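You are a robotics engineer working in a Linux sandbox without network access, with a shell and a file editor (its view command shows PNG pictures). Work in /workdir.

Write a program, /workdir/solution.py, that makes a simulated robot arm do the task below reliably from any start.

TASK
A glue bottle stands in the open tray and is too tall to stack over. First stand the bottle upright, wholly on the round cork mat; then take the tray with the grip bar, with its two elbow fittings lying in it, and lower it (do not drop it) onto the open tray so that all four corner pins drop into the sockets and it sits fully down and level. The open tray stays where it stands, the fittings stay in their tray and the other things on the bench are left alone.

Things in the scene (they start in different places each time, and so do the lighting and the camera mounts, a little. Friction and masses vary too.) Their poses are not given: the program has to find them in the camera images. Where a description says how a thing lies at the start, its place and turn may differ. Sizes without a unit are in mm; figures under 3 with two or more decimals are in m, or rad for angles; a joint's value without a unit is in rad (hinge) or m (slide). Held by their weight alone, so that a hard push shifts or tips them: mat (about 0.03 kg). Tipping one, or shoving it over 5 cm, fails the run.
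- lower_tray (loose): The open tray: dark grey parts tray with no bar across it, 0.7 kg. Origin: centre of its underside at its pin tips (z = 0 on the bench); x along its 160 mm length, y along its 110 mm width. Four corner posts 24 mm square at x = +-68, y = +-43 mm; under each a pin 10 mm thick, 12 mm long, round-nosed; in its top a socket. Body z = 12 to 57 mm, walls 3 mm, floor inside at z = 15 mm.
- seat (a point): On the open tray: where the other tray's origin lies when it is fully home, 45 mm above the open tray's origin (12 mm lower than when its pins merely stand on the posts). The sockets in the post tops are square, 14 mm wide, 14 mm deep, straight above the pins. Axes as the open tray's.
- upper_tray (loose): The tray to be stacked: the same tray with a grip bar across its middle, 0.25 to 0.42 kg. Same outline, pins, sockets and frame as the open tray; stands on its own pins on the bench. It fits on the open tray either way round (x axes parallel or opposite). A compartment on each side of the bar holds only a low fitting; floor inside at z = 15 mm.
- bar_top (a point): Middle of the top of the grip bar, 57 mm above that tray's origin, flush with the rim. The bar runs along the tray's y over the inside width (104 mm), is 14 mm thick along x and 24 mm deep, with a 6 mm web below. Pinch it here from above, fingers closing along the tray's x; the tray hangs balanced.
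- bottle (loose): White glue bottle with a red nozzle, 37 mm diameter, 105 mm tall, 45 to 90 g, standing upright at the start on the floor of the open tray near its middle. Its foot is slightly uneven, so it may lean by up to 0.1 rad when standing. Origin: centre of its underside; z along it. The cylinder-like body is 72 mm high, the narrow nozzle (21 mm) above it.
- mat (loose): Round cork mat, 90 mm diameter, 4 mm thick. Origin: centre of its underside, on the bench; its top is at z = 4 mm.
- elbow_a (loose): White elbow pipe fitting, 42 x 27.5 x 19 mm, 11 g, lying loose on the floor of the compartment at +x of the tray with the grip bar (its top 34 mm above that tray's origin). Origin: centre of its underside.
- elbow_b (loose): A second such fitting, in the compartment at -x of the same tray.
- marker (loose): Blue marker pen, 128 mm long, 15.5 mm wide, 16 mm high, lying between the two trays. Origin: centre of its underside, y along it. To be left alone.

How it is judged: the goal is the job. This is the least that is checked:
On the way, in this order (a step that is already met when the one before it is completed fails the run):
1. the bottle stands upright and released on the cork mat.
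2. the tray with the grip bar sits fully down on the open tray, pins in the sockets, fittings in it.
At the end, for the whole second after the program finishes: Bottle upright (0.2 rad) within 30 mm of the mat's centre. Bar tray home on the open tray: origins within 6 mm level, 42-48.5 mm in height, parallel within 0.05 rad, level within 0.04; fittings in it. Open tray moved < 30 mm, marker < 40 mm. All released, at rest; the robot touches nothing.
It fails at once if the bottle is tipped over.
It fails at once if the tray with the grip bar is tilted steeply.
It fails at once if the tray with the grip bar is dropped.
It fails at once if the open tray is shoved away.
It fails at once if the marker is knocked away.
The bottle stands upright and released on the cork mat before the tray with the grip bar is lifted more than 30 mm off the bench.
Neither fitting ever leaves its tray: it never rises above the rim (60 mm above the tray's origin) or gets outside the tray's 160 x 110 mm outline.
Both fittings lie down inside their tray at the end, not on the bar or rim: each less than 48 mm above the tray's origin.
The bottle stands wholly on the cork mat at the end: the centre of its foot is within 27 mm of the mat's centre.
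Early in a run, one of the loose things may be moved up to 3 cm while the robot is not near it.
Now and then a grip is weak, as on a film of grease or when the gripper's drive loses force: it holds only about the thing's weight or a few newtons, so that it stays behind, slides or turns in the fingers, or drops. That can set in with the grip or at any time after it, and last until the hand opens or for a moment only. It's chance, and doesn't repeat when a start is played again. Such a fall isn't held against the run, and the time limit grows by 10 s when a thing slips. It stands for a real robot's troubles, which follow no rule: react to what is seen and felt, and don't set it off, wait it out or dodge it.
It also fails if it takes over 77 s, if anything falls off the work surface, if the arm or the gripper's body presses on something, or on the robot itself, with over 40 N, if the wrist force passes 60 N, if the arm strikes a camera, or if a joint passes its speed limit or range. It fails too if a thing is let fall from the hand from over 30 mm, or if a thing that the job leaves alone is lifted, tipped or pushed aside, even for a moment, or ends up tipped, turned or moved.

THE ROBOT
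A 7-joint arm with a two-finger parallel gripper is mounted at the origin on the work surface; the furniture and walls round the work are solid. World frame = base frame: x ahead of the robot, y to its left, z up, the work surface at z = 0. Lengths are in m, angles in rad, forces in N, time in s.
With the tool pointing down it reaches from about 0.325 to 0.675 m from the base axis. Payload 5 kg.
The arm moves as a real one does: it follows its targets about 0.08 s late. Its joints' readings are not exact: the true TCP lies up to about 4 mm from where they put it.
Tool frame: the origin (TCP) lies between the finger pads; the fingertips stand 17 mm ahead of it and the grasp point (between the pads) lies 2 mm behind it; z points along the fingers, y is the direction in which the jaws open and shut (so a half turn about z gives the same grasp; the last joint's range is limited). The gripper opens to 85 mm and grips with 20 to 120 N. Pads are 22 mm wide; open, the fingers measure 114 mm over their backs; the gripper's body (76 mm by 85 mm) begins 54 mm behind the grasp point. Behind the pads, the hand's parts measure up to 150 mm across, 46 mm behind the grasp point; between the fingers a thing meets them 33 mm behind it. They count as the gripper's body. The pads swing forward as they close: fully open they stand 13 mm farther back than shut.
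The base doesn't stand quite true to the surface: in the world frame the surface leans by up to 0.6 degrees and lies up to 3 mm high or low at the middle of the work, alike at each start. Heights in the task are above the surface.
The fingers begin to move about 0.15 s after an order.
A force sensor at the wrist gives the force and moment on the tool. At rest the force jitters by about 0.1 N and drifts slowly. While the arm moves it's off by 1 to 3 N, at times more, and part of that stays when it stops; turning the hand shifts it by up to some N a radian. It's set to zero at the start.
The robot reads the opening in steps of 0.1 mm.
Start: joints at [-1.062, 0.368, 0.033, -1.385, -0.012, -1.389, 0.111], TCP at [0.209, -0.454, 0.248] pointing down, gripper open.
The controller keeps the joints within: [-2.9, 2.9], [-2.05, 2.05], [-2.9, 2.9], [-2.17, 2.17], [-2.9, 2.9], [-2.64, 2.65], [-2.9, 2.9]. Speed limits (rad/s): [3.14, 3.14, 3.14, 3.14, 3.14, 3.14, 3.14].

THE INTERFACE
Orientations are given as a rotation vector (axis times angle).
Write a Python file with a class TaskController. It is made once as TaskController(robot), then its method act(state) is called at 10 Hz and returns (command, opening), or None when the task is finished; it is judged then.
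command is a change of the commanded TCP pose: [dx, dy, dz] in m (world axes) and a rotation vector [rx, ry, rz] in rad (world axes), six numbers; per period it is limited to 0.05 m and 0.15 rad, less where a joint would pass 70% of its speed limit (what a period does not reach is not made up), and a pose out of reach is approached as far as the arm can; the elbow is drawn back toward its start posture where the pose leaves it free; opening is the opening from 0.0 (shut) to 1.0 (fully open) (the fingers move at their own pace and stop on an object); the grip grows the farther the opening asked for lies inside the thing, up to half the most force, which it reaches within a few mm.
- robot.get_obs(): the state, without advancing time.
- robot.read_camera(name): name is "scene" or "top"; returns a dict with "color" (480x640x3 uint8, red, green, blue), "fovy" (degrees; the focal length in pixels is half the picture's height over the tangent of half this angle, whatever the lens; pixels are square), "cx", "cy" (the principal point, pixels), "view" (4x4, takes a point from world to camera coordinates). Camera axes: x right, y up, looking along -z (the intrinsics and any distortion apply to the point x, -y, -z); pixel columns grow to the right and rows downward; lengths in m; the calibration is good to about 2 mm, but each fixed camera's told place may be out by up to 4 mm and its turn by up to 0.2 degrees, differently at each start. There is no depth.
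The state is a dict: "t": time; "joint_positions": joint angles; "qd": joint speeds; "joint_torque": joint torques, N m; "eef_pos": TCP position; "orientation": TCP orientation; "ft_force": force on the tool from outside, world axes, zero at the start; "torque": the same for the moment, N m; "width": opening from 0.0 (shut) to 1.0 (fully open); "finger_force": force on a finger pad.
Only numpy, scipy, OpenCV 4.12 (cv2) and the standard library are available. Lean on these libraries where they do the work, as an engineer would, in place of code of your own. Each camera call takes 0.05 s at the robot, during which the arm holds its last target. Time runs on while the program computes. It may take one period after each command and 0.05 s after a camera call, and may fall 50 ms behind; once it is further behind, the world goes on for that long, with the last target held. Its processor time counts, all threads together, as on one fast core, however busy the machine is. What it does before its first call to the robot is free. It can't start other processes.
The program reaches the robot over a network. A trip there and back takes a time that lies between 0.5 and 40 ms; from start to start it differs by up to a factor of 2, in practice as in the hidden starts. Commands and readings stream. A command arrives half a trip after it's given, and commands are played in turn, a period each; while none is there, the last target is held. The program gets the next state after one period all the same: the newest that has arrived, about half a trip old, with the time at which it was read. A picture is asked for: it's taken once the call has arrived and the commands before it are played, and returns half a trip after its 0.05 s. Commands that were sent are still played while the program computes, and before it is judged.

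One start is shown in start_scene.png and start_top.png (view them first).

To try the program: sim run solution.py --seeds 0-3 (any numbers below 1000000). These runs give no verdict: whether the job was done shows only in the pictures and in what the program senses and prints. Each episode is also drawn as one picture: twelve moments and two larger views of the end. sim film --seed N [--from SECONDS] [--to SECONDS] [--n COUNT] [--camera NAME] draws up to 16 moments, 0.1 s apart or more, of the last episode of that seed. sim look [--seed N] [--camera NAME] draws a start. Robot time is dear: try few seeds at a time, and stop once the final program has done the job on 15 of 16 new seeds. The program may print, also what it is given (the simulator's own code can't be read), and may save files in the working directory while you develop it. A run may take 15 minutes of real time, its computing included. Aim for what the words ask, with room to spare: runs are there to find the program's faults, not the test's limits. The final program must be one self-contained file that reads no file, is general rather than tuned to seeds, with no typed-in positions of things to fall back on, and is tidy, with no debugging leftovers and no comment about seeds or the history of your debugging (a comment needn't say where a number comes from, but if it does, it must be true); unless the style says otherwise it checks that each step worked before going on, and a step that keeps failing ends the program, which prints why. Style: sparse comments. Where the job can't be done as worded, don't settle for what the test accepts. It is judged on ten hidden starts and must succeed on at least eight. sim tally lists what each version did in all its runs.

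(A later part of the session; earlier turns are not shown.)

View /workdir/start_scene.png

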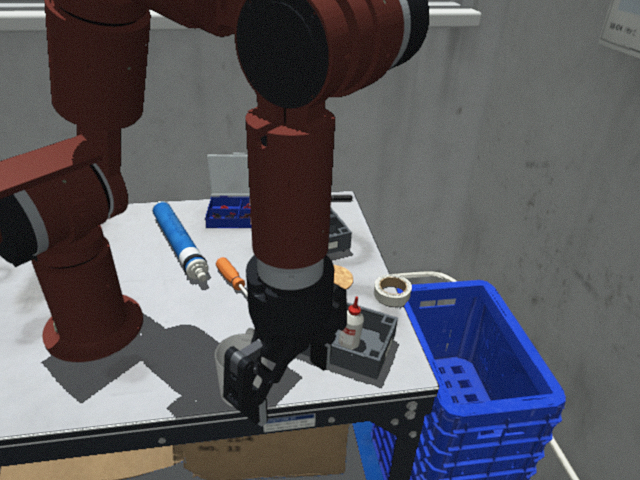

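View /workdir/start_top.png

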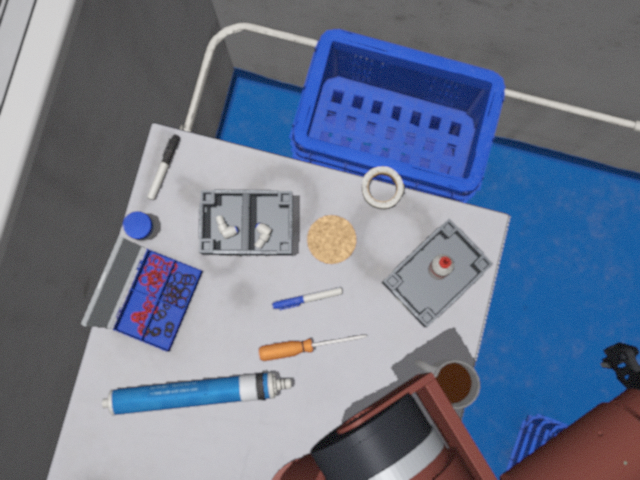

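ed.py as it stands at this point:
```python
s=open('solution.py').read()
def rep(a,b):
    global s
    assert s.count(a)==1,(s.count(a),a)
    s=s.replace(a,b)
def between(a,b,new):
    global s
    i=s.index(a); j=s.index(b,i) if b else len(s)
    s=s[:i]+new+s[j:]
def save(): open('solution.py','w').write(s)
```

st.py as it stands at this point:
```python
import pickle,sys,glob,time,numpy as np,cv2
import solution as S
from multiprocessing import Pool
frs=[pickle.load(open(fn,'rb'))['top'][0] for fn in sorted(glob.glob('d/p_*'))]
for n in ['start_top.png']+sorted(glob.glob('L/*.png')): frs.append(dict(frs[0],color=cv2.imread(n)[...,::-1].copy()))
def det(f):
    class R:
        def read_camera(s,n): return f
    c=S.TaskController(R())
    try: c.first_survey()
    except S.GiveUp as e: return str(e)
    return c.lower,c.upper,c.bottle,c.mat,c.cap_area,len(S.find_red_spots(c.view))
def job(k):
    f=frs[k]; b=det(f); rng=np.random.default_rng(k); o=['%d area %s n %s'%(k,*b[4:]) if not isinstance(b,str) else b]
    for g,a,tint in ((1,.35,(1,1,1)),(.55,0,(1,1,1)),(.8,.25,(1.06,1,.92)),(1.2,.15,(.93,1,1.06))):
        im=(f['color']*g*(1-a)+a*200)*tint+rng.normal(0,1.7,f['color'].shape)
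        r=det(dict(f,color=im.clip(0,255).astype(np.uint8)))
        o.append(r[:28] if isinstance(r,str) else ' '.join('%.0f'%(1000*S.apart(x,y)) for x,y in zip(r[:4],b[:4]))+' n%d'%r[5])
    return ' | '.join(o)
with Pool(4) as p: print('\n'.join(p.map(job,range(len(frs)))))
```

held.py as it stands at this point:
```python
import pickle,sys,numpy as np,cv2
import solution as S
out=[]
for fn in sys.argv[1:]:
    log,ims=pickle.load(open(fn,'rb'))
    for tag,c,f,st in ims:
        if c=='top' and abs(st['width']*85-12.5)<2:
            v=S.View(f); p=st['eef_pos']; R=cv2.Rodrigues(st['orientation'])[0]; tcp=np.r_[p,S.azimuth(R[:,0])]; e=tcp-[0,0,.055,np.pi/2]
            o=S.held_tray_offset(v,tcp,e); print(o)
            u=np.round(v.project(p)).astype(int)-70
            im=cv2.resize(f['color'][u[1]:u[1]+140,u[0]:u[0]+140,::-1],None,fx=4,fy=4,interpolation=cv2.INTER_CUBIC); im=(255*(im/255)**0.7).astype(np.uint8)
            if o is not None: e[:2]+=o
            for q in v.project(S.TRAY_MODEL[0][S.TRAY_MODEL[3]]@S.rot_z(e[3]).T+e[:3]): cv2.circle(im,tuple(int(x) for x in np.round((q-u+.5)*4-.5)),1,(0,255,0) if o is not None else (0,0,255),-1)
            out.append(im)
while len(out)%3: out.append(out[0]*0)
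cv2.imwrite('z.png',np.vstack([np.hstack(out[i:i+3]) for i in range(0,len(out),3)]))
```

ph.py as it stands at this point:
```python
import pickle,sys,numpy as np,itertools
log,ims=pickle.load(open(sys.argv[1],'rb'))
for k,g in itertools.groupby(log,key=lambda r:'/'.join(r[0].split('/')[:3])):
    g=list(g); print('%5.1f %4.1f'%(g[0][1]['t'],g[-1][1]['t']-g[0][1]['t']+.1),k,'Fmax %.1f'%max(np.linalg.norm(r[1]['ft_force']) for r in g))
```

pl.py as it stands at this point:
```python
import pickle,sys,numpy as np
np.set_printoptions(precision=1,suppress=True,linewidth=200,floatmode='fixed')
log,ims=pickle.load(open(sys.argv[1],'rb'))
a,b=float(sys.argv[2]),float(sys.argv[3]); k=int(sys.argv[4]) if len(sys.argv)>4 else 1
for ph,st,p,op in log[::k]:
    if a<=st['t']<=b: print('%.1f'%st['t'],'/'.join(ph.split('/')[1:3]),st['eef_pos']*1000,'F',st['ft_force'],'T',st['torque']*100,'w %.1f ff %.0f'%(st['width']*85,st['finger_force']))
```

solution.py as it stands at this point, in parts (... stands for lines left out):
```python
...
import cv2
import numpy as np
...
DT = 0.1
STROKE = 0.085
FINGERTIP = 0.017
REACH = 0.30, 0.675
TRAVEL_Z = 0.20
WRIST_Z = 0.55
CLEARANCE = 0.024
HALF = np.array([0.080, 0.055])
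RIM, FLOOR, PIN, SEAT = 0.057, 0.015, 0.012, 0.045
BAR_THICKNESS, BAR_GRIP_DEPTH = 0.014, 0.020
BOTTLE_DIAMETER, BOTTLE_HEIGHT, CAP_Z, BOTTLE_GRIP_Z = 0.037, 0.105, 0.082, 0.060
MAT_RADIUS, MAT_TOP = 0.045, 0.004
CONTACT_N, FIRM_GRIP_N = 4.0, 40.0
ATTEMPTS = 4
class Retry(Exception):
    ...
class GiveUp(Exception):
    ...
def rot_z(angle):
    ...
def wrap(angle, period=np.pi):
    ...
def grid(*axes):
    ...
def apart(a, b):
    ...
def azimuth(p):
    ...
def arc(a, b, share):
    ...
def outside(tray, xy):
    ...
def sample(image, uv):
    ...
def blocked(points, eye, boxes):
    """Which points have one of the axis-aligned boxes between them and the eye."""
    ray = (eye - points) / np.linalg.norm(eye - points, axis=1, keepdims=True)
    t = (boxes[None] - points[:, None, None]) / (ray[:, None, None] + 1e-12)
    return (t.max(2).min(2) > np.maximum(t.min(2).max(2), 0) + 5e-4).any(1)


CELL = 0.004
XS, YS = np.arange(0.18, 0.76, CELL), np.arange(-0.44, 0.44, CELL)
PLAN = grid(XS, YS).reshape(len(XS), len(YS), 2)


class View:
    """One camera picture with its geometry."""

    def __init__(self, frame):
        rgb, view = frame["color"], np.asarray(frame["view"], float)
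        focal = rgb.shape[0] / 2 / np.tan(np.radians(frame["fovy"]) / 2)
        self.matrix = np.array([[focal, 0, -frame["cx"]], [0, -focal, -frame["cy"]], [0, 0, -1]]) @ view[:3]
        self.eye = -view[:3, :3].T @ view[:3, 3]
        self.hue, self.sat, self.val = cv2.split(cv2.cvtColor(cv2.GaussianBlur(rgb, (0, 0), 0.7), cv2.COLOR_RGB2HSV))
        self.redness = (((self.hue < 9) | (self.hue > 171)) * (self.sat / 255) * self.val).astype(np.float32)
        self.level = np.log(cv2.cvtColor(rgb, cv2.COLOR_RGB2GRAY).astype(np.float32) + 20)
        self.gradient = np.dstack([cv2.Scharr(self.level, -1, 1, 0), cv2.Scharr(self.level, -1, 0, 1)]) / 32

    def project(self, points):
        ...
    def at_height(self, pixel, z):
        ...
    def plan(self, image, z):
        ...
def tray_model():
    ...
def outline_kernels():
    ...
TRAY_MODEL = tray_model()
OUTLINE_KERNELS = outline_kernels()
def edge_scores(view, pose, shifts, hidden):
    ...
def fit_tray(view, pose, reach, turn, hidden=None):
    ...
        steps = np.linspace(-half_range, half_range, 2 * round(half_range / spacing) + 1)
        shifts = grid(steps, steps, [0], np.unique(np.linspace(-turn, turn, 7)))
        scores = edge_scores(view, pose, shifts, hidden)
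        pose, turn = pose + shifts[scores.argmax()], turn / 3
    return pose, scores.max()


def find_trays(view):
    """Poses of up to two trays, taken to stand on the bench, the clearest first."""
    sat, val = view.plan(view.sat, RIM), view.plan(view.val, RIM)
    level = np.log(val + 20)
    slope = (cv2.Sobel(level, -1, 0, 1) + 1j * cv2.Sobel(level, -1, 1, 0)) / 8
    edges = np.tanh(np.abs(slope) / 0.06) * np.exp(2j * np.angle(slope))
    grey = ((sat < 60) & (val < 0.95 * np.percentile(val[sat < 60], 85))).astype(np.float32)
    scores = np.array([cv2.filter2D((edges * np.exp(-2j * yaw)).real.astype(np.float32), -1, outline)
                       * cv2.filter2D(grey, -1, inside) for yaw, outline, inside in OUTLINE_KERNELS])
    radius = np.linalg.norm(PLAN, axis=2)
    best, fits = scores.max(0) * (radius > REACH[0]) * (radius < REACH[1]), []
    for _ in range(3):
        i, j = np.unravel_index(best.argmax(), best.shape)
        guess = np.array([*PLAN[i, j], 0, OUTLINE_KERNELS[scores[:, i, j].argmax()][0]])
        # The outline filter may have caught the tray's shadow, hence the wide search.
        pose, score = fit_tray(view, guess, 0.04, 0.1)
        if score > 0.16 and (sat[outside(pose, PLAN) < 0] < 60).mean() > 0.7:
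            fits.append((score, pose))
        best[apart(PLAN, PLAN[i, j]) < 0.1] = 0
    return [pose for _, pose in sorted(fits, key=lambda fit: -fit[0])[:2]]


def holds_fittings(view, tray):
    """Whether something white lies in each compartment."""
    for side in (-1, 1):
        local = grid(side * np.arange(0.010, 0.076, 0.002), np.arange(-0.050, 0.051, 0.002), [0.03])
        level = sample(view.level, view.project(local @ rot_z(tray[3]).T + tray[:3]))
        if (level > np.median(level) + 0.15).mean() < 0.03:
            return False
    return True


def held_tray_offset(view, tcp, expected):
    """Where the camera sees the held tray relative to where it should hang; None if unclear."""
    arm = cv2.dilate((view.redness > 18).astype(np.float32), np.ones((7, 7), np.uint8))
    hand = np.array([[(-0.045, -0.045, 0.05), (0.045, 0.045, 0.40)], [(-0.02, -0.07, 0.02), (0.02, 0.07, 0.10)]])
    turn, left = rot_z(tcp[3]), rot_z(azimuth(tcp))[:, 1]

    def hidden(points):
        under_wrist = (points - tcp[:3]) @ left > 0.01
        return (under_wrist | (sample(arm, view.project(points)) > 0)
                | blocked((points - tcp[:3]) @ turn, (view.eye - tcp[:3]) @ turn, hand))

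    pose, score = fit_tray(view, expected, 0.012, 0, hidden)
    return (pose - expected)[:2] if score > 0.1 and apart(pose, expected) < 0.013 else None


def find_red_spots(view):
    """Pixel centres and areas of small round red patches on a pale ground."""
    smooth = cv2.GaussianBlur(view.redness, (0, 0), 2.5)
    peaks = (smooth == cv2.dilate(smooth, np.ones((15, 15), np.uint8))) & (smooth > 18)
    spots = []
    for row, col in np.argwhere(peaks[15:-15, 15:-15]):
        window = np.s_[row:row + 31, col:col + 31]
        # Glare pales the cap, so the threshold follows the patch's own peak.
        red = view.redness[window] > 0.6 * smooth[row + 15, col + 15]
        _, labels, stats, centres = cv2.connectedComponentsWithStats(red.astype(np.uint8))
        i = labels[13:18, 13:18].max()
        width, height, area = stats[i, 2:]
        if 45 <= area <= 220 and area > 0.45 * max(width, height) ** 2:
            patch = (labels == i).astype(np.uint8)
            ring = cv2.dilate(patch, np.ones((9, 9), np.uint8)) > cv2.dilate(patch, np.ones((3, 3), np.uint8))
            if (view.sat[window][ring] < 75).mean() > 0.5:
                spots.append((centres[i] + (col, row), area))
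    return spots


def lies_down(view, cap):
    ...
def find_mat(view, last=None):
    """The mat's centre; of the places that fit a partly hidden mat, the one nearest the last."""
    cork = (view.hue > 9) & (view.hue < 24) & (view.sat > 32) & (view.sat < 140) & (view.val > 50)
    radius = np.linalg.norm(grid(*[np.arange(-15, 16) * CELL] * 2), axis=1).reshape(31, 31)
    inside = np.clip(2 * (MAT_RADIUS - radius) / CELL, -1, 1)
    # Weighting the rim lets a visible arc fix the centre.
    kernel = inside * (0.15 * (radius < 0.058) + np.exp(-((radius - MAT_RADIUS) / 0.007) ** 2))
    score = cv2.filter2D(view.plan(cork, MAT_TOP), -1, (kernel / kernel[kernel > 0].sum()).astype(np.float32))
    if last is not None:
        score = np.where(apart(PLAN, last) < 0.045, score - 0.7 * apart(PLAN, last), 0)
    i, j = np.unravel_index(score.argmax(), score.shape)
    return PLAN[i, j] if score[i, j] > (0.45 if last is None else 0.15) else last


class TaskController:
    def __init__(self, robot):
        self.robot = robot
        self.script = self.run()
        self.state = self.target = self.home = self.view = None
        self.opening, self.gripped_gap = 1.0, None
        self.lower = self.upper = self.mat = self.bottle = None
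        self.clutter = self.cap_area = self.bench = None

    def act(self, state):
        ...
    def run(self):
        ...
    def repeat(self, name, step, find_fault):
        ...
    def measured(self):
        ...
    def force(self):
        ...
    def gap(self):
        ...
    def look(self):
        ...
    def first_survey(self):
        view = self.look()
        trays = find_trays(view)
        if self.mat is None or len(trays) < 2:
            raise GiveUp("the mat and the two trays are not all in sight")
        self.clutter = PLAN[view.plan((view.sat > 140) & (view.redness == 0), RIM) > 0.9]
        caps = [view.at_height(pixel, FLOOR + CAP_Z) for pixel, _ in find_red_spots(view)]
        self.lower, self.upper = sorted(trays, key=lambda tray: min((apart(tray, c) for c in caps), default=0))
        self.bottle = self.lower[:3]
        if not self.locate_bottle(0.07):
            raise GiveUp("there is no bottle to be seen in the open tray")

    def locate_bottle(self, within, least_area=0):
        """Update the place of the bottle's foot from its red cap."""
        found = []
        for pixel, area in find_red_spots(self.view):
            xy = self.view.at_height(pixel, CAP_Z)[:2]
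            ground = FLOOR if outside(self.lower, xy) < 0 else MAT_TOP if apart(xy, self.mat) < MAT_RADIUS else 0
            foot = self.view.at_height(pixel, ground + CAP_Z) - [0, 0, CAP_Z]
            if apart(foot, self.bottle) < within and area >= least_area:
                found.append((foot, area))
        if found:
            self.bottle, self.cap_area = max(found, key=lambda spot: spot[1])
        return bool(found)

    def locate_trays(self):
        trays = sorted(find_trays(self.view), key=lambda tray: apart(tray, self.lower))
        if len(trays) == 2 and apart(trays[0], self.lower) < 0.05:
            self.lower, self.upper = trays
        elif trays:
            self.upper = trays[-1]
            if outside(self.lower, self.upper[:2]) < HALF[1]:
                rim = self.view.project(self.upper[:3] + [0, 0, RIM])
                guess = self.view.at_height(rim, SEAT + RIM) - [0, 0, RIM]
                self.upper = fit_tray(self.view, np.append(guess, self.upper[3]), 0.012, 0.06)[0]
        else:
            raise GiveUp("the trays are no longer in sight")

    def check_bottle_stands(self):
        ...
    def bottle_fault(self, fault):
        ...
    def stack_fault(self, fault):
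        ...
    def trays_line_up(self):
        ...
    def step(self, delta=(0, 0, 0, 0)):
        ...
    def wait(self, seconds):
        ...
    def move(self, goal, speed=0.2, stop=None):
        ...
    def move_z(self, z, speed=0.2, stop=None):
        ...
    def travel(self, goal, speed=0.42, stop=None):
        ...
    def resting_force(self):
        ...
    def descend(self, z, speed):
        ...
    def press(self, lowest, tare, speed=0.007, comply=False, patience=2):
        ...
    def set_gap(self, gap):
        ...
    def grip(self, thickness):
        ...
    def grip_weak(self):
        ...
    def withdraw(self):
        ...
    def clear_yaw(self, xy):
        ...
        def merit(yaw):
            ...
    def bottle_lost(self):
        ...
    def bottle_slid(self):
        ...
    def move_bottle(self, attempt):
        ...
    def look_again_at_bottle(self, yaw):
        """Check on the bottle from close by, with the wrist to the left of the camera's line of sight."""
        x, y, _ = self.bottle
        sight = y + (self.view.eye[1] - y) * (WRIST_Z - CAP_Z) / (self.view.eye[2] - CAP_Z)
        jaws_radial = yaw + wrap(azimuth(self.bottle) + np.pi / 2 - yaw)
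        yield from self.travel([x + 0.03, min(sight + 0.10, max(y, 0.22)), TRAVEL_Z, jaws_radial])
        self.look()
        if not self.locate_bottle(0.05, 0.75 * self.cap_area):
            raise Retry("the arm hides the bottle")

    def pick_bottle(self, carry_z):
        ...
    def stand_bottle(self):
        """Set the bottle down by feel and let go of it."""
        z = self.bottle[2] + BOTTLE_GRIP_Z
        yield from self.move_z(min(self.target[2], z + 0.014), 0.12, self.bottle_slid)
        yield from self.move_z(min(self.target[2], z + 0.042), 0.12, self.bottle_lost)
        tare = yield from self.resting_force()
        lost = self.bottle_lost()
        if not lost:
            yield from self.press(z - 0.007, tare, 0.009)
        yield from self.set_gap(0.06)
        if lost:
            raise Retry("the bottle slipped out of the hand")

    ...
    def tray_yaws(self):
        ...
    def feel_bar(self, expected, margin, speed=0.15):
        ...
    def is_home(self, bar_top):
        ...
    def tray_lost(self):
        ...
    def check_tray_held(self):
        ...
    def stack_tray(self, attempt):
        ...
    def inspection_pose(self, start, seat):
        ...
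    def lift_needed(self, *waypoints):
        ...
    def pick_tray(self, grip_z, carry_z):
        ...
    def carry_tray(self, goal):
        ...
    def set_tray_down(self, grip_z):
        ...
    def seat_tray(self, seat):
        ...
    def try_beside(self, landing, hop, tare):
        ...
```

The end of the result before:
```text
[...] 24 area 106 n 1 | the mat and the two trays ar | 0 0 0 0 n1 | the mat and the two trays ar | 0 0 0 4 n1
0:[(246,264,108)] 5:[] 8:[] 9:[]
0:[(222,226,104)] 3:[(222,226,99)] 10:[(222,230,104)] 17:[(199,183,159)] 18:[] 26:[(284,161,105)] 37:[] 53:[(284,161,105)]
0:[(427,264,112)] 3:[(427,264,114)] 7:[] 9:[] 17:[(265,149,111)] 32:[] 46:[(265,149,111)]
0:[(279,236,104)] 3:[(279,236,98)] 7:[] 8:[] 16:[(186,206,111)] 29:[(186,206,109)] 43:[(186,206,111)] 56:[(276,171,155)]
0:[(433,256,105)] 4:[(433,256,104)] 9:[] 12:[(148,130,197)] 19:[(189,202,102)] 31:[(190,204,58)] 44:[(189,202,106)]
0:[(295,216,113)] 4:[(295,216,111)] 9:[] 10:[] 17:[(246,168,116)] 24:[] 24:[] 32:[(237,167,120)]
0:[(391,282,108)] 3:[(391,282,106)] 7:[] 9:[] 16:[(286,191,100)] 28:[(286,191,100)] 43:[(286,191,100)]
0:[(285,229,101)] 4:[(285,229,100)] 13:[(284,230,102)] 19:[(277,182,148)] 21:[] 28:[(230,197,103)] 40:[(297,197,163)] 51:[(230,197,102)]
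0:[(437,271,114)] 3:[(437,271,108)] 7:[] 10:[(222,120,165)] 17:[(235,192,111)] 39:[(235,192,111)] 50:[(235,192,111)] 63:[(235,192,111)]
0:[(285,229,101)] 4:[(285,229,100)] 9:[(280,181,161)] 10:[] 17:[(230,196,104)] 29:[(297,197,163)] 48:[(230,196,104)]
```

```bash
cd /workdir; python3 - <<'E'
from ed import *
rep('''def find_trays(view):
    """Poses of up to two trays, taken to stand on the bench, the clearest first."""''','''def find_trays(view, least_score):
    """Poses and scores of up to two trays, taken to stand on the bench, the clearest first."""''')
rep("if score > 0.16 and","if score > least_score and")
rep("fits.append((score, pose))","fits.append((pose, score))")
rep("return [pose for _, pose in sorted(fits, key=lambda fit: -fit[0])[:2]]","return sorted(fits, key=lambda fit: -fit[1])[:2]")
rep('''        trays = find_trays(view)
        if self.mat is None or len(trays) < 2:
            raise GiveUp("the mat and the two trays are not all in sight")
''','''        fits = find_trays(view, 0.07)
        if self.mat is None or len(fits) < 2:
            raise GiveUp("the mat and the two trays are not all in sight")
        trays, scores = zip(*fits)
        self.least_tray_score = 0.55 * min(scores)
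''')
rep("        trays = sorted(find_trays(self.view), key=lambda tray: apart(tray, self.lower))\n",
"        trays = [pose for pose, _ in find_trays(self.view, self.least_tray_score)]\n        trays.sort(key=lambda tray: apart(tray, self.lower))\n")
rep("self.clutter = self.cap_area = self.bench","self.clutter = self.least_tray_score = self.bench")
rep("def locate_bottle(self, within, least_area=0):","def locate_bottle(self, within):")
between("        found = []\n        for pixel, area","    def locate_trays",'''        feet = []
        for pixel in find_red_spots(self.view):
            xy = self.view.at_height(pixel, CAP_Z)[:2]
            ground = FLOOR if outside(self.lower, xy) < 0 else MAT_TOP if apart(xy, self.mat) < MAT_RADIUS else 0
            feet.append(self.view.at_height(pixel, ground + CAP_Z) - [0, 0, CAP_Z])
        nearest = min(feet, key=lambda foot: apart(foot, self.bottle), default=None)
        if nearest is None or apart(nearest, self.bottle) > within:
            return False
        self.bottle = nearest
        return True

''')
rep("for pixel, _ in find_red_spots(view)","for pixel in find_red_spots(view)")
rep("(0.05, 0.75 * self.cap_area)","(0.05)")
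rep("45 <= area <= 220","60 <= area <= 145")
rep("spots.append((centres[i] + (col, row), area))","spots.append(centres[i] + (col, row))")
rep("Pixel centres and areas of small round","Pixel centres of cap-sized round")
rep("(view.sat > 32)","(view.sat > 40)")
save()
E
sed -i 's/c.cap_area/round(float(c.least_tray_score),2)/' st.py; sed -i 's/s.cap_area/s.least_tray_score/' wrap.txt; python3 st.py
cat > z.py <<'E'
import pickle,glob,numpy as np,time
import solution as S
for fn in sorted(glob.glob('d/r_*.pkl')):
  log,ims=pickle.load(open(fn,'rb'))
  print(' '.join('%.0f:%s'%(st['t'],[round(float(s),2) for p,s in S.find_trays(S.View(f),0.0)]) for t,c,f,st in ims if c=='top' and st['eef_pos'][1]<-.35))
E
python3 z.py; sed -n '/def locate_trays/,/def trays_line_up/p' solution.py
```

```text
0 area 0.21 n 1 | 0 0 0 0 n2 | 0 0 0 0 n1 | 0 0 0 4 n1 | 0 0 0 0 n1
1 area 0.15 n 1 | 0 0 0 0 n1 | 0 0 0 0 n1 | 0 0 0 0 n1 | 0 0 0 0 n1
2 area 0.19 n 1 | 0 0 0 0 n2 | 0 0 0 0 n1 | 0 0 0 0 n1 | 0 0 0 0 n1
3 area 0.16 n 1 | 0 1 0 0 n1 | 0 1 0 0 n1 | 0 1 0 0 n1 | the mat and the two trays ar
4 area 0.19 n 1 | 0 0 0 0 n2 | 0 0 0 0 n1 | 0 0 0 0 n1 | 0 0 0 0 n1
5 area 0.13 n 1 | 0 0 0 0 n2 | 0 0 0 0 n1 | 0 1 1 0 n1 | 0 0 0 4 n1
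6 area 0.13 n 1 | 0 0 0 0 n2 | 0 0 0 0 n1 | 0 0 0 0 n1 | 0 0 0 0 n1
7 area 0.1 n 1 | 0 0 0 0 n2 | 0 0 0 0 n1 | 0 0 0 0 n1 | 0 0 0 6 n1
8 area 0.1 n 1 | 0 1 0 0 n2 | 0 0 0 0 n1 | 0 0 0 0 n1 | 0 0 0 4 n1
9 area 0.15 n 1 | 0 0 0 4 n2 | 0 0 0 0 n1 | 0 0 0 0 n1 | 0 0 0 4 n1
10 area 0.1 n 1 | 0 0 0 0 n1 | 0 0 0 0 n1 | 0 0 0 0 n1 | 0 0 0 0 n1
11 area 0.15 n 1 | 0 0 0 4 n2 | 0 0 0 0 n1 | 0 0 0 0 n1 | 0 0 0 4 n1
12 area 0.12 n 1 | 0 0 0 0 n1 | 0 0 0 0 n1 | 0 0 0 0 n1 | 0 0 0 4 n1
13 area 0.12 n 1 | 0 0 0 0 n2 | 0 0 0 0 n1 | 0 0 0 0 n1 | 0 0 0 0 n1
14 area 0.18 n 1 | 0 0 0 0 n2 | 0 0 0 0 n1 | 0 0 0 0 n1 | 0 0 0 0 n1
15 area 0.1 n 1 | 0 0 0 0 n2 | 0 1 0 0 n1 | 0 1 0 0 n1 | 0 0 0 0 n1
16 area 0.12 n 1 | 0 0 0 0 n1 | 0 0 0 0 n1 | 0 0 0 0 n1 | 0 0 0 0 n1
17 area 0.15 n 1 | 0 0 0 0 n2 | 0 0 0 0 n1 | 0 0 0 0 n1 | 0 0 0 0 n1
18 area 0.1 n 1 | 0 0 0 0 n2 | 0 0 0 0 n1 | 0 0 0 0 n1 | 0 0 0 4 n1
19 area 0.13 n 1 | 0 0 0 0 n2 | 0 0 0 0 n1 | 0 0 0 0 n1 | 0 0 0 0 n1
20 area 0.16 n 1 | 0 0 0 0 n2 | 0 0 0 0 n1 | 0 0 0 0 n1 | 0 0 0 0 n1
21 area 0.13 n 1 | 0 0 0 0 n1 | 0 0 0 0 n1 | 0 0 0 0 n1 | 0 0 0 4 n1
22 area 0.13 n 1 | 0 0 0 0 n2 | 0 0 0 0 n1 | 0 0 0 0 n1 | 0 0 0 4 n1
23 area 0.14 n 1 | 0 0 0 0 n2 | 0 0 0 0 n1 | 0 0 0 0 n1 | 0 0 0 4 n1
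24 area 0.13 n 1 | 0 0 0 0 n1 | 0 0 0 4 n1 | 0 0 0 4 n1 | 0 0 0 8 n1
0:[0.32, 0.27] 21:[0.32, 0.27] 48:[0.21, 0.08]
0:[0.4, 0.33] 10:[0.4, 0.33] 26:[0.4, 0.33] 53:[0.24, 0.1]
0:[0.38, 0.37] 17:[0.37, 0.36] 46:[0.23, 0.08]
0:[0.38, 0.34] 16:[0.36, 0.34] 43:[0.35, 0.13] 70:[0.31, 0.1]
0:[0.36, 0.35] 19:[0.36, 0.35] 44:[0.24, 0.07]
0:[0.35, 0.34] 17:[0.35, 0.34] 32:[0.35, 0.34] 58:[0.29, 0.11]
0:[0.37, 0.34] 16:[0.35, 0.34] 43:[0.24, 0.12]
0:[0.35, 0.27] 13:[0.35, 0.28] 28:[0.35, 0.28] 51:[0.22, 0.08] 75:[0.27, 0.07]
0:[0.42, 0.33] 17:[0.42, 0.32] 39:[0.42, 0.29] 63:[0.28, 0.11]
0:[0.35, 0.27] 17:[0.35, 0.28] 48:[0.24, 0.08]
    def locate_trays(self):
        trays = [pose for pose, _ in find_trays(self.view, self.least_tray_score)]
        trays.sort(key=lambda tray: apart(tray, self.lower))
        if len(trays) == 2 and apart(trays[0], self.lower) < 0.05:
            self.lower, self.upper = trays
        elif trays:
            self.upper = trays[-1]
            if outside(self.lower, self.upper[:2]) < HALF[1]:
                rim = self.view.project(self.upper[:3] + [0, 0, RIM])
                guess = self.view.at_height(rim, SEAT + RIM) - [0, 0, RIM]
                self.upper = fit_tray(self.view, np.append(guess, self.upper[3]), 0.012, 0.06)[0]
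        else:
            raise GiveUp("the trays are no longer in sight")

    def check_bottle_stands(self):
        if self.locate_bottle(0.025):
            return
        if not self.locate_bottle(0.6):
            raise GiveUp("the bottle is no longer in sight")
        if lies_down(self.view, self.bottle + [0, 0, CAP_Z]):
            raise GiveUp("the bottle has fallen over")

    def bottle_fault(self, fault):
        self.look()
        self.locate_trays()
        self.check_bottle_stands()
        if apart(self.bottle, self.mat) > 0.018:
            return fault or "it stands off the mat's centre"
        return None

    def stack_fault(self, fault):
        self.look()
        self.locate_trays()
        self.check_bottle_stands()
        if not holds_fittings(self.view, self.upper):
            raise GiveUp("the bar tray is not to be seen with both fittings in it")
        if apart(self.bottle, self.mat) > 0.027:
            raise GiveUp("the bottle has been pushed off the mat")
        return fault or (None if self.trays_line_up() else "the trays do not line up")

    def trays_line_up(self):
```

```bash
cd /workdir; python3 - <<'E'
from ed import *
rep("def find_trays(view, least_score):","def find_trays(view):")
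rep("if score > least_score and","if score > 0.07 and")
rep("find_trays(view, 0.07)","find_trays(view)")
rep("self.least_tray_score = 0.55","self.least_tray_score = 0.6")
between("        trays = [pose for pose, _ in find_trays(self.view","        trays.sort",'''        fits = find_trays(self.view)
        trays = [pose for rank, (pose, score) in enumerate(fits) if rank == 0 or score > self.least_tray_score]
''')
rep('''        self.locate_trays()
        self.check_bottle_stands()
        if not holds''','''        if fault:
            self.locate_trays()
        else:
            self.upper = fit_tray(self.view, self.lower + [0, 0, SEAT, 0], 0.03, 0.1)[0]
        self.check_bottle_stands()
        if not holds''')
rep('''        rgb, view = frame["color"], np''','''        rgb, view = white_balanced(frame["color"]), np''')
rep('''CELL = 0.004
''','''def white_balanced(rgb):
    """The picture with the brighter half of its near-grey pixels, mostly bench, made grey."""
    pixels = rgb[::6, ::6].reshape(-1, 3).astype(float)
    pale = pixels[pixels.min(1) > 0.75 * pixels.max(1)]
    bench = np.median(pale[pale.sum(1) >= np.median(pale.sum(1))], axis=0)
    return cv2.transform(rgb, np.diag(bench.mean() / bench))


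CELL = 0.004
''')
rep("(view.sat > 40)","(view.sat > 32)")
save()
E
python3 st.py;  cat > z.py <<'E'
import pickle,sys,glob,numpy as np,cv2
import solution as S
for fn in sorted(glob.glob('d/r_*.pkl')):
  log,ims=pickle.load(open(fn,'rb')); m=None; o=[]
  for tag,c,f,st in ims:
      if c=='top':
        m=S.find_mat(S.View(f),m); o.append('%.0f:%d,%d'%(st['t'],*np.round(m*1000)))
  print(' '.join(o[:9]))
E
python3 z.py; python3 held.py d/r_2189*.pkl d/r_219*.pkl; cat solution.py wrap.txt > dev.py; sim run dev.py --seeds 2005-2006
```

```text
0 area 0.22 n 1 | 0 0 0 4 n2 | 0 0 0 0 n1 | 0 0 0 4 n1 | 0 0 0 4 n1
1 area 0.16 n 1 | 0 0 0 0 n1 | 0 0 0 0 n1 | 0 0 0 0 n1 | 0 0 0 0 n1
2 area 0.21 n 1 | 0 0 0 0 n2 | 0 0 0 0 n1 | 0 0 0 0 n1 | 0 0 0 0 n1
3 area 0.18 n 1 | 0 1 0 0 n1 | 0 0 0 0 n1 | 0 1 0 0 n1 | 0 1 0 0 n1
4 area 0.21 n 1 | 0 0 0 0 n2 | 0 0 0 0 n1 | 0 0 0 0 n1 | 0 0 0 0 n1
5 area 0.14 n 1 | 0 0 0 0 n2 | 0 0 0 0 n1 | 0 1 0 0 n1 | 0 0 0 0 n1
6 area 0.14 n 1 | 0 0 0 0 n2 | 0 0 0 0 n1 | 0 0 0 0 n1 | 0 0 0 0 n1
7 area 0.11 n 1 | 0 0 0 0 n2 | 0 0 0 0 n1 | 0 0 0 0 n2 | 0 0 0 0 n1
8 area 0.11 n 1 | 0 0 0 0 n2 | 0 0 0 0 n1 | 0 0 0 0 n1 | 0 0 0 0 n1
9 area 0.16 n 1 | 0 0 0 0 n2 | 0 0 0 0 n1 | 0 0 0 0 n1 | 0 0 0 0 n1
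10 area 0.11 n 1 | 0 0 0 0 n2 | 0 0 0 0 n1 | 0 0 0 0 n1 | 0 0 0 0 n1
11 area 0.16 n 1 | 0 0 0 0 n2 | 0 0 0 0 n1 | 0 0 0 0 n1 | 0 0 0 0 n1
12 area 0.13 n 1 | 0 0 0 0 n2 | 0 0 0 0 n1 | 0 0 0 0 n1 | 0 0 0 0 n1
13 area 0.13 n 1 | 0 0 0 0 n2 | 0 0 0 0 n1 | 0 0 0 0 n1 | 0 0 0 0 n1
14 area 0.19 n 1 | 0 0 0 0 n2 | 0 0 0 0 n1 | 0 0 0 0 n1 | 0 0 0 0 n1
15 area 0.11 n 1 | 0 1 0 0 n2 | 0 1 0 0 n1 | 0 1 0 0 n1 | 0 0 0 0 n1
16 area 0.13 n 1 | 0 0 0 0 n1 | 0 0 0 0 n1 | 0 0 0 0 n1 | 0 0 0 0 n1
17 area 0.16 n 1 | 0 0 0 0 n2 | 0 0 0 0 n1 | 0 0 0 0 n1 | 0 0 0 0 n1
18 area 0.11 n 1 | 0 0 0 0 n2 | 0 0 0 0 n1 | 0 0 0 0 n2 | 0 0 0 0 n1
19 area 0.14 n 1 | 0 0 0 0 n2 | 0 0 0 0 n1 | 0 0 0 0 n1 | 0 0 0 0 n1
20 area 0.18 n 1 | 0 0 0 0 n2 | 0 0 0 0 n1 | 0 0 0 0 n2 | 0 0 0 0 n1
21 area 0.14 n 1 | 0 0 0 0 n1 | 0 0 0 0 n1 | 0 0 0 0 n1 | 0 0 0 0 n1
22 area 0.14 n 1 | 0 0 0 0 n2 | 0 0 0 0 n1 | 0 0 0 0 n1 | 0 0 0 0 n1
23 area 0.15 n 1 | 0 0 0 0 n1 | 0 0 0 0 n1 | 0 0 0 0 n1 | 0 0 0 0 n1
24 area 0.14 n 1 | 0 0 0 4 n2 | 0 0 0 4 n1 | 0 0 0 4 n2 | 0 0 0 0 n1
0:524,208 5:528,192 8:528,192 9:528,192 10:528,192 12:524,188 15:524,188 17:524,192 21:524,192
0:568,56 3:588,48 10:588,48 17:588,48 18:588,48 26:588,48 37:588,48 53:588,48
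0:572,80 3:572,80 7:592,72 9:592,72 17:592,72 32:592,72 46:592,72
0:500,208 3:500,208 7:500,208 8:512,216 16:516,216 29:516,216 43:516,216 56:516,216 70:516,216
0:500,200 4:528,192 9:528,192 12:528,192 19:528,192 31:528,192 44:528,192
0:576,92 4:584,108 9:584,108 10:584,108 17:584,108 24:584,108 24:584,108 32:584,108 45:584,108
0:572,40 3:572,40 7:548,40 9:548,40 16:548,40 28:548,40 43:548,40
0:552,160 4:532,156 13:532,156 19:532,156 21:532,156 28:532,156 40:532,156 51:532,156 61:532,156
0:564,136 3:564,136 7:552,128 10:552,124 17:552,128 39:552,128 50:552,128 63:552,128
0:552,160 4:532,156 9:532,156 10:532,156 17:532,156 29:532,156 48:532,156
[ 0.001  -0.0026]
[ 0.0003 -0.003 ]
[-0.0007  0.0017]
[-0.0007 -0.0003]
[0.0006 0.0007]
[-0.0044  0.0067]
[-0.001  -0.0003]
seed 2005: ran (43.63 s, 0.62 s of it while the program computed)
  peaks (forces smoothed over 0.04 s; joint_speed as a share of its limit): {'wrist_N': 33.7, 'joint_speed': 0.38}
  printed:
    0.0 look mat [0.472 0.024] bottle None
    first [0.5057 0.1693 0.     1.451 ] [ 0.4027 -0.1197  0.      1.2423] [0.5165 0.1698 0.015 ] 0.2101096
    3.4 look mat [0.488 0.044] bottle [0.5165 0.1698 0.015 ]
    grip None 33.4 59.3943300540559
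    7.8 look mat [0.488 0.044] bottle [0.5164 0.1698 0.015 ]
    9.7 look mat [0.488 0.044] bottle [0.5164 0.1698 0.015 ]
    16.5 look mat [0.488 0.044] bottle [0.488 0.044 0.004]
    trays [0.5057 0.1693 0.     1.451 ] [ 0.4027 -0.1197  0.      1.2423]
    bar top 0.0560
    grip None 12.5 58.524760007858276
    28.0 look mat [0.488 0.044] bottle [0.4856 0.0441 0.004 ]
    held [ 0.4783  0.1462  0.1863 -0.1188] [ 0.4783  0.1462  0.1332 -1.6896] [2.7 2.3]
    seat True [ 0.503   0.167   0.098  -0.1198] [ 0.1524 -0.0895 -1.8771  0.0672]
    bar top 0.0989
    42.3 look mat [0.488 0.044] bottle [0.4856 0.0441 0.004 ]
    Done: the bottle stands on the mat and the tray is home.
    d/r_2202735311.pkl
seed 2006: ran (46.27 s, 0.64 s of it while the program computed)
  peaks (forces smoothed over 0.04 s; joint_speed as a share of its limit): {'wrist_N': 16.14, 'joint_speed': 0.33}
  printed:
    0.0 look mat [0.58  0.188] bottle None
    first [0.526  0.0617 0.     2.3451] [ 0.4106 -0.16    0.      0.7669] [0.5175 0.0655 0.015 ] 0.1763462
    4.0 look mat [0.564 0.172] bottle [0.5175 0.0655 0.015 ]
    grip None 34.1 58.60148775042035
    8.7 look mat [0.564 0.172] bottle [0.5174 0.0653 0.015 ]
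    9.8 look mat [0.564 0.172] bottle [0.5174 0.0653 0.015 ]
    17.2 look mat [0.564 0.172] bottle [0.564 0.172 0.004]
    trays [0.526  0.0617 0.     2.3414] [ 0.4106 -0.16    0.      0.7632]
    bar top 0.0562
    grip None 12.5 58.40569496154785
    The grip on the bar does not hold; setting the tray down to grip again.
    grip None 12.5 58.44565451145172
    31.6 look mat [0.564 0.172] bottle [0.5653 0.1707 0.004 ]
    held [0.513  0.0363 0.1349 0.7726] [ 0.513   0.0363  0.0817 -0.7982] [3. 2.]
    seat True [0.523  0.0597 0.0982 0.7706] [ 0.1397  0.014  -1.5082  0.1271]
    bar top 0.0997
    44.9 look mat [0.564 0.172] bottle [0.5653 0.1707 0.004 ]
    Stopped: the bar tray is not to be seen with both fittings in it.
    d/r_2202736348.pkl
seed 2005 drawn, picture: /workdir/pics/film_26_2005.png
seed 2006 drawn, picture: /workdir/pics/film_26_2006.png
2 run
```

```bash
cd /workdir; python3 ph.py d/r_2202735311.pkl | awk '$NF>12'; python3 pl.py d/r_2202735311.pkl 33.6 35;  cat > z.py <<'E'
import pickle,glob,numpy as np,cv2
import solution as S
from solution import *
np.set_printoptions(precision=2,suppress=True)
def stat(v,tray):
    o=[]
    for side in (-1,1):
        local = grid(side * np.arange(0.010, 0.076, 0.002), np.arange(-0.050, 0.051, 0.002), [0.03])
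        l = sample(v.level, v.project(local @ rot_z(tray[3]).T + tray[:3]))
        o.append(np.percentile(l,96)-np.percentile(l,60))
    return np.array(o)
for fn in sorted(glob.glob('d/r_*.pkl')):
    log,ims=pickle.load(open(fn,'rb')); ims=[i for i in ims if i[1]=='top']
    a=View(ims[0][2]); b=View(ims[-1][2]); mid=[View(i[2]) for i in ims[1:] if i[3]['eef_pos'][1]<-.35][-2]
    t=find_trays(b)[0][0]; t=fit_tray(b,np.r_[b.at_height(b.project(t[:3]+[0,0,RIM]),SEAT+RIM)-[0,0,RIM],t[3]],.012,.06)[0]
    print('end',stat(b,t),'mid',[stat(mid,p) for p,_ in find_trays(mid)])
cv2.imwrite('z.png',cv2.resize(ims[-1][2]['color'][130:300,160:400,::-1],None,fx=4,fy=4,interpolation=cv2.INTER_CUBIC))
E
python3 z.py
```

View /workdir/z.png

```text
 11.2  1.7 move_bottle/stand_bottle/press Fmax 20.2
 12.9  0.4 move_bottle/stand_bottle/set_gap Fmax 32.0
 18.6  2.9 stack_tray/feel_bar/feel_bar Fmax 13.5
 35.0  3.9 stack_tray/feel_bar/feel_bar Fmax 13.0
33.7 seat_tray/seat_tray [503.0 166.9  98.0] F [-0.3  0.1 -4.0] T [-0.5  1.1  0.2] w 12.3 ff 58
33.8 seat_tray/seat_tray [503.0 166.9  97.5] F [-0.0  0.1 -3.8] T [1.1 1.3 0.3] w 12.3 ff 58
33.9 seat_tray/seat_tray [503.0 166.9  97.0] F [ 0.0 -0.1 -3.7] T [-0.6  1.6  0.2] w 12.3 ff 58
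34.0 seat_tray/seat_tray [503.0 166.9  96.5] F [-0.0 -0.1 -3.8] T [ 0.4  2.0 -0.2] w 12.3 ff 58
34.1 seat_tray/seat_tray [503.1 166.9  96.2] F [-0.9  0.2  1.6] T [-1.4 24.6 -1.0] w 12.3 ff 59
34.2 set_gap [503.2 166.9  96.1] F [-1.7  0.1  5.4] T [-4.6 39.4 -0.6] w 12.3 ff 60
34.3 set_gap [503.1 166.9  96.1] F [-1.5  0.1  7.9] T [-3.3 38.3 -1.1] w 12.3 ff 60
34.4 set_gap [503.1 166.9  95.9] F [-0.2 -0.1  0.2] T [ 0.3  1.7 -0.5] w 17.1 ff 0
34.5 set_gap [503.0 166.9  95.7] F [ 0.1 -0.1  0.4] T [ 0.6  0.2 -0.4] w 31.9 ff 0
34.6 move_z/move [502.9 166.9  95.7] F [ 0.1 -0.2  0.5] T [1.5 0.5 0.7] w 35.9 ff 0
34.7 move_z/move [502.7 166.8  95.7] F [0.7 0.2 0.5] T [ 2.0 -4.6 -0.6] w 36.1 ff 0
34.8 move_z/move [500.2 165.7 100.3] F [-0.1  0.1 -0.5] T [0.2 2.4 0.2] w 36.1 ff 0
34.9 move_z/move [501.4 166.0 114.8] F [0.3 0.3 0.1] T [ 1.3 -1.9  0.4] w 36.1 ff 0
35.0 feel_bar/feel_bar [502.6 166.3 128.0] F [0.2 0.2 1.0] T [ 0.8 -0.2 -0.6] w 36.1 ff 0
end [0.26 0.24] mid [array([0.31, 0.31], dtype=float32), array([0.01, 0.01], dtype=float32)]
end [0.16 0.21] mid [array([0.22, 0.18], dtype=float32), array([0.02, 0.02], dtype=float32)]
end [0.33 0.32] mid [array([0.35, 0.35], dtype=float32), array([0.01, 0.01], dtype=float32)]
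end [0.36 0.33] mid [array([0.36, 0.33], dtype=float32), array([0.59, 0.6 ], dtype=float32)]
end [0.47 0.41] mid [array([0.03, 0.29], dtype=float32), array([0.47, 0.29], dtype=float32)]
end [0.22 0.21] mid [array([0.26, 0.25], dtype=float32), array([0.01, 0.01], dtype=float32)]
end [0.25 0.27] mid [array([0.01, 0.01], dtype=float32), array([0.27, 0.27], dtype=float32)]
end [0.22 0.21] mid [array([0.23, 0.22], dtype=float32), array([0.4 , 0.48], dtype=float32)]
end [0.21 0.23] mid [array([0.02, 0.02], dtype=float32), array([0.35, 0.36], dtype=float32)]
end [0.22 0.21] mid [array([0.31, 0.3 ], dtype=float32), array([0.01, 0.01], dtype=float32)]
end [0.23 0.24] mid [array([0.01, 0.01], dtype=float32), array([0.27, 0.24], dtype=float32)]
end [0.12 0.09] mid [array([0.02, 0.02], dtype=float32), array([0.11, 0.09], dtype=float32)]
```

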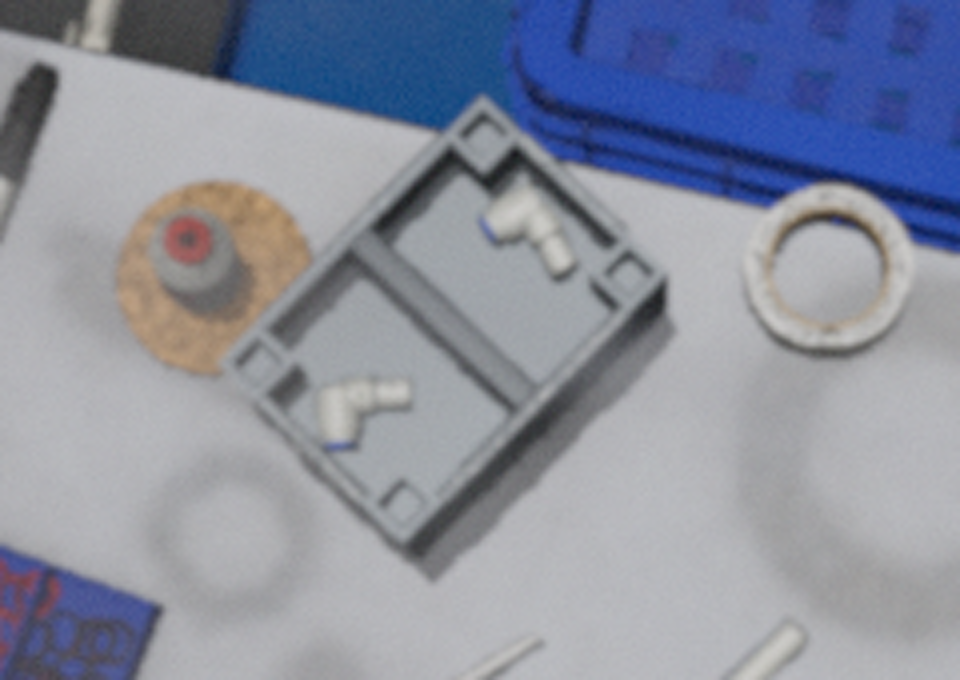

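```bash
cd /workdir; python3 - <<'E'
from ed import *
rep('''        self.level = np.log(cv2.cvtColor(rgb, cv2.COLOR_RGB2GRAY).astype(np.float32) + 20)
        self.gradient = np.dstack([cv2.Scharr(self.level, -1, 1, 0), cv2.Scharr(self.level, -1, 0, 1)]) / 32
''','''        self.warmth = cv2.GaussianBlur(rgb[..., 0].astype(np.float32) - rgb[..., 2], (0, 0), 1.5)
        level = np.log(cv2.cvtColor(rgb, cv2.COLOR_RGB2GRAY).astype(np.float32) + 20)
        self.gradient = np.dstack([cv2.Scharr(level, -1, 1, 0), cv2.Scharr(level, -1, 0, 1)]) / 32
''')
between("def holds_fittings","def held_tray_offset",'''def holds_fittings(view, tray):
    """Whether a patch of warm white shows against the bluish grey in each compartment."""
    for side in (-1, 1):
        local = grid(side * np.arange(0.010, 0.074, 0.002), np.arange(-0.048, 0.049, 0.002), [0.03])
        warmth = sample(view.warmth, view.project(local @ rot_z(tray[3]).T + tray[:3]))
        if np.percentile(warmth, 96) - np.percentile(warmth, 70) < 6:
            return False
    return True


''')
rep("self.press(z - 0.007, tare, 0.009)","self.press(z - 0.007, tare, 0.006, patience=1)")
rep("z + 0.014), 0.12","z + 0.012), 0.12")
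save()
E
sed -i 's/v.level/v.warmth/; s/,60))/,70))/; s/0.076/0.074/; s/-0.050, 0.051/-0.048, 0.049/' z.py; python3 z.py | sed 's/array//g; s/, dtype=float32//g'
```

```text
end [14.72 13.94] mid [([14.61, 15.15]), ([2.04, 2.  ])]
end [13.53 14.09] mid [([14.08, 14.7 ]), ([0.38, 1.06])]
end [13.16 14.06] mid [([13.46, 14.26]), ([1.79, 1.29])]
end [13.51 12.97] mid [([13.89, 13.14]), ([0.46, 1.33])]
end [15.38 13.17] mid [([0.97, 0.83]), ([14.72, 14.15])]
end [13.86 11.88] mid [([13.67, 13.02]), ([0.87, 2.43])]
end [14.08 15.24] mid [([0.85, 0.69]), ([15.21, 14.49])]
end [12.46 12.57] mid [([12.5 , 12.74]), ([0.85, 0.55])]
end [13.75 14.36] mid [([0.49, 0.59]), ([15.28, 15.72])]
end [12.39 12.59] mid [([14.1 , 13.38]), ([2.71, 2.6 ])]
end [13.38 14.35] mid [([0.88, 1.99]), ([14.24, 14.35])]
end [12.04 10.54] mid [([1.03, 2.61]), ([12.45, 12.13])]
```

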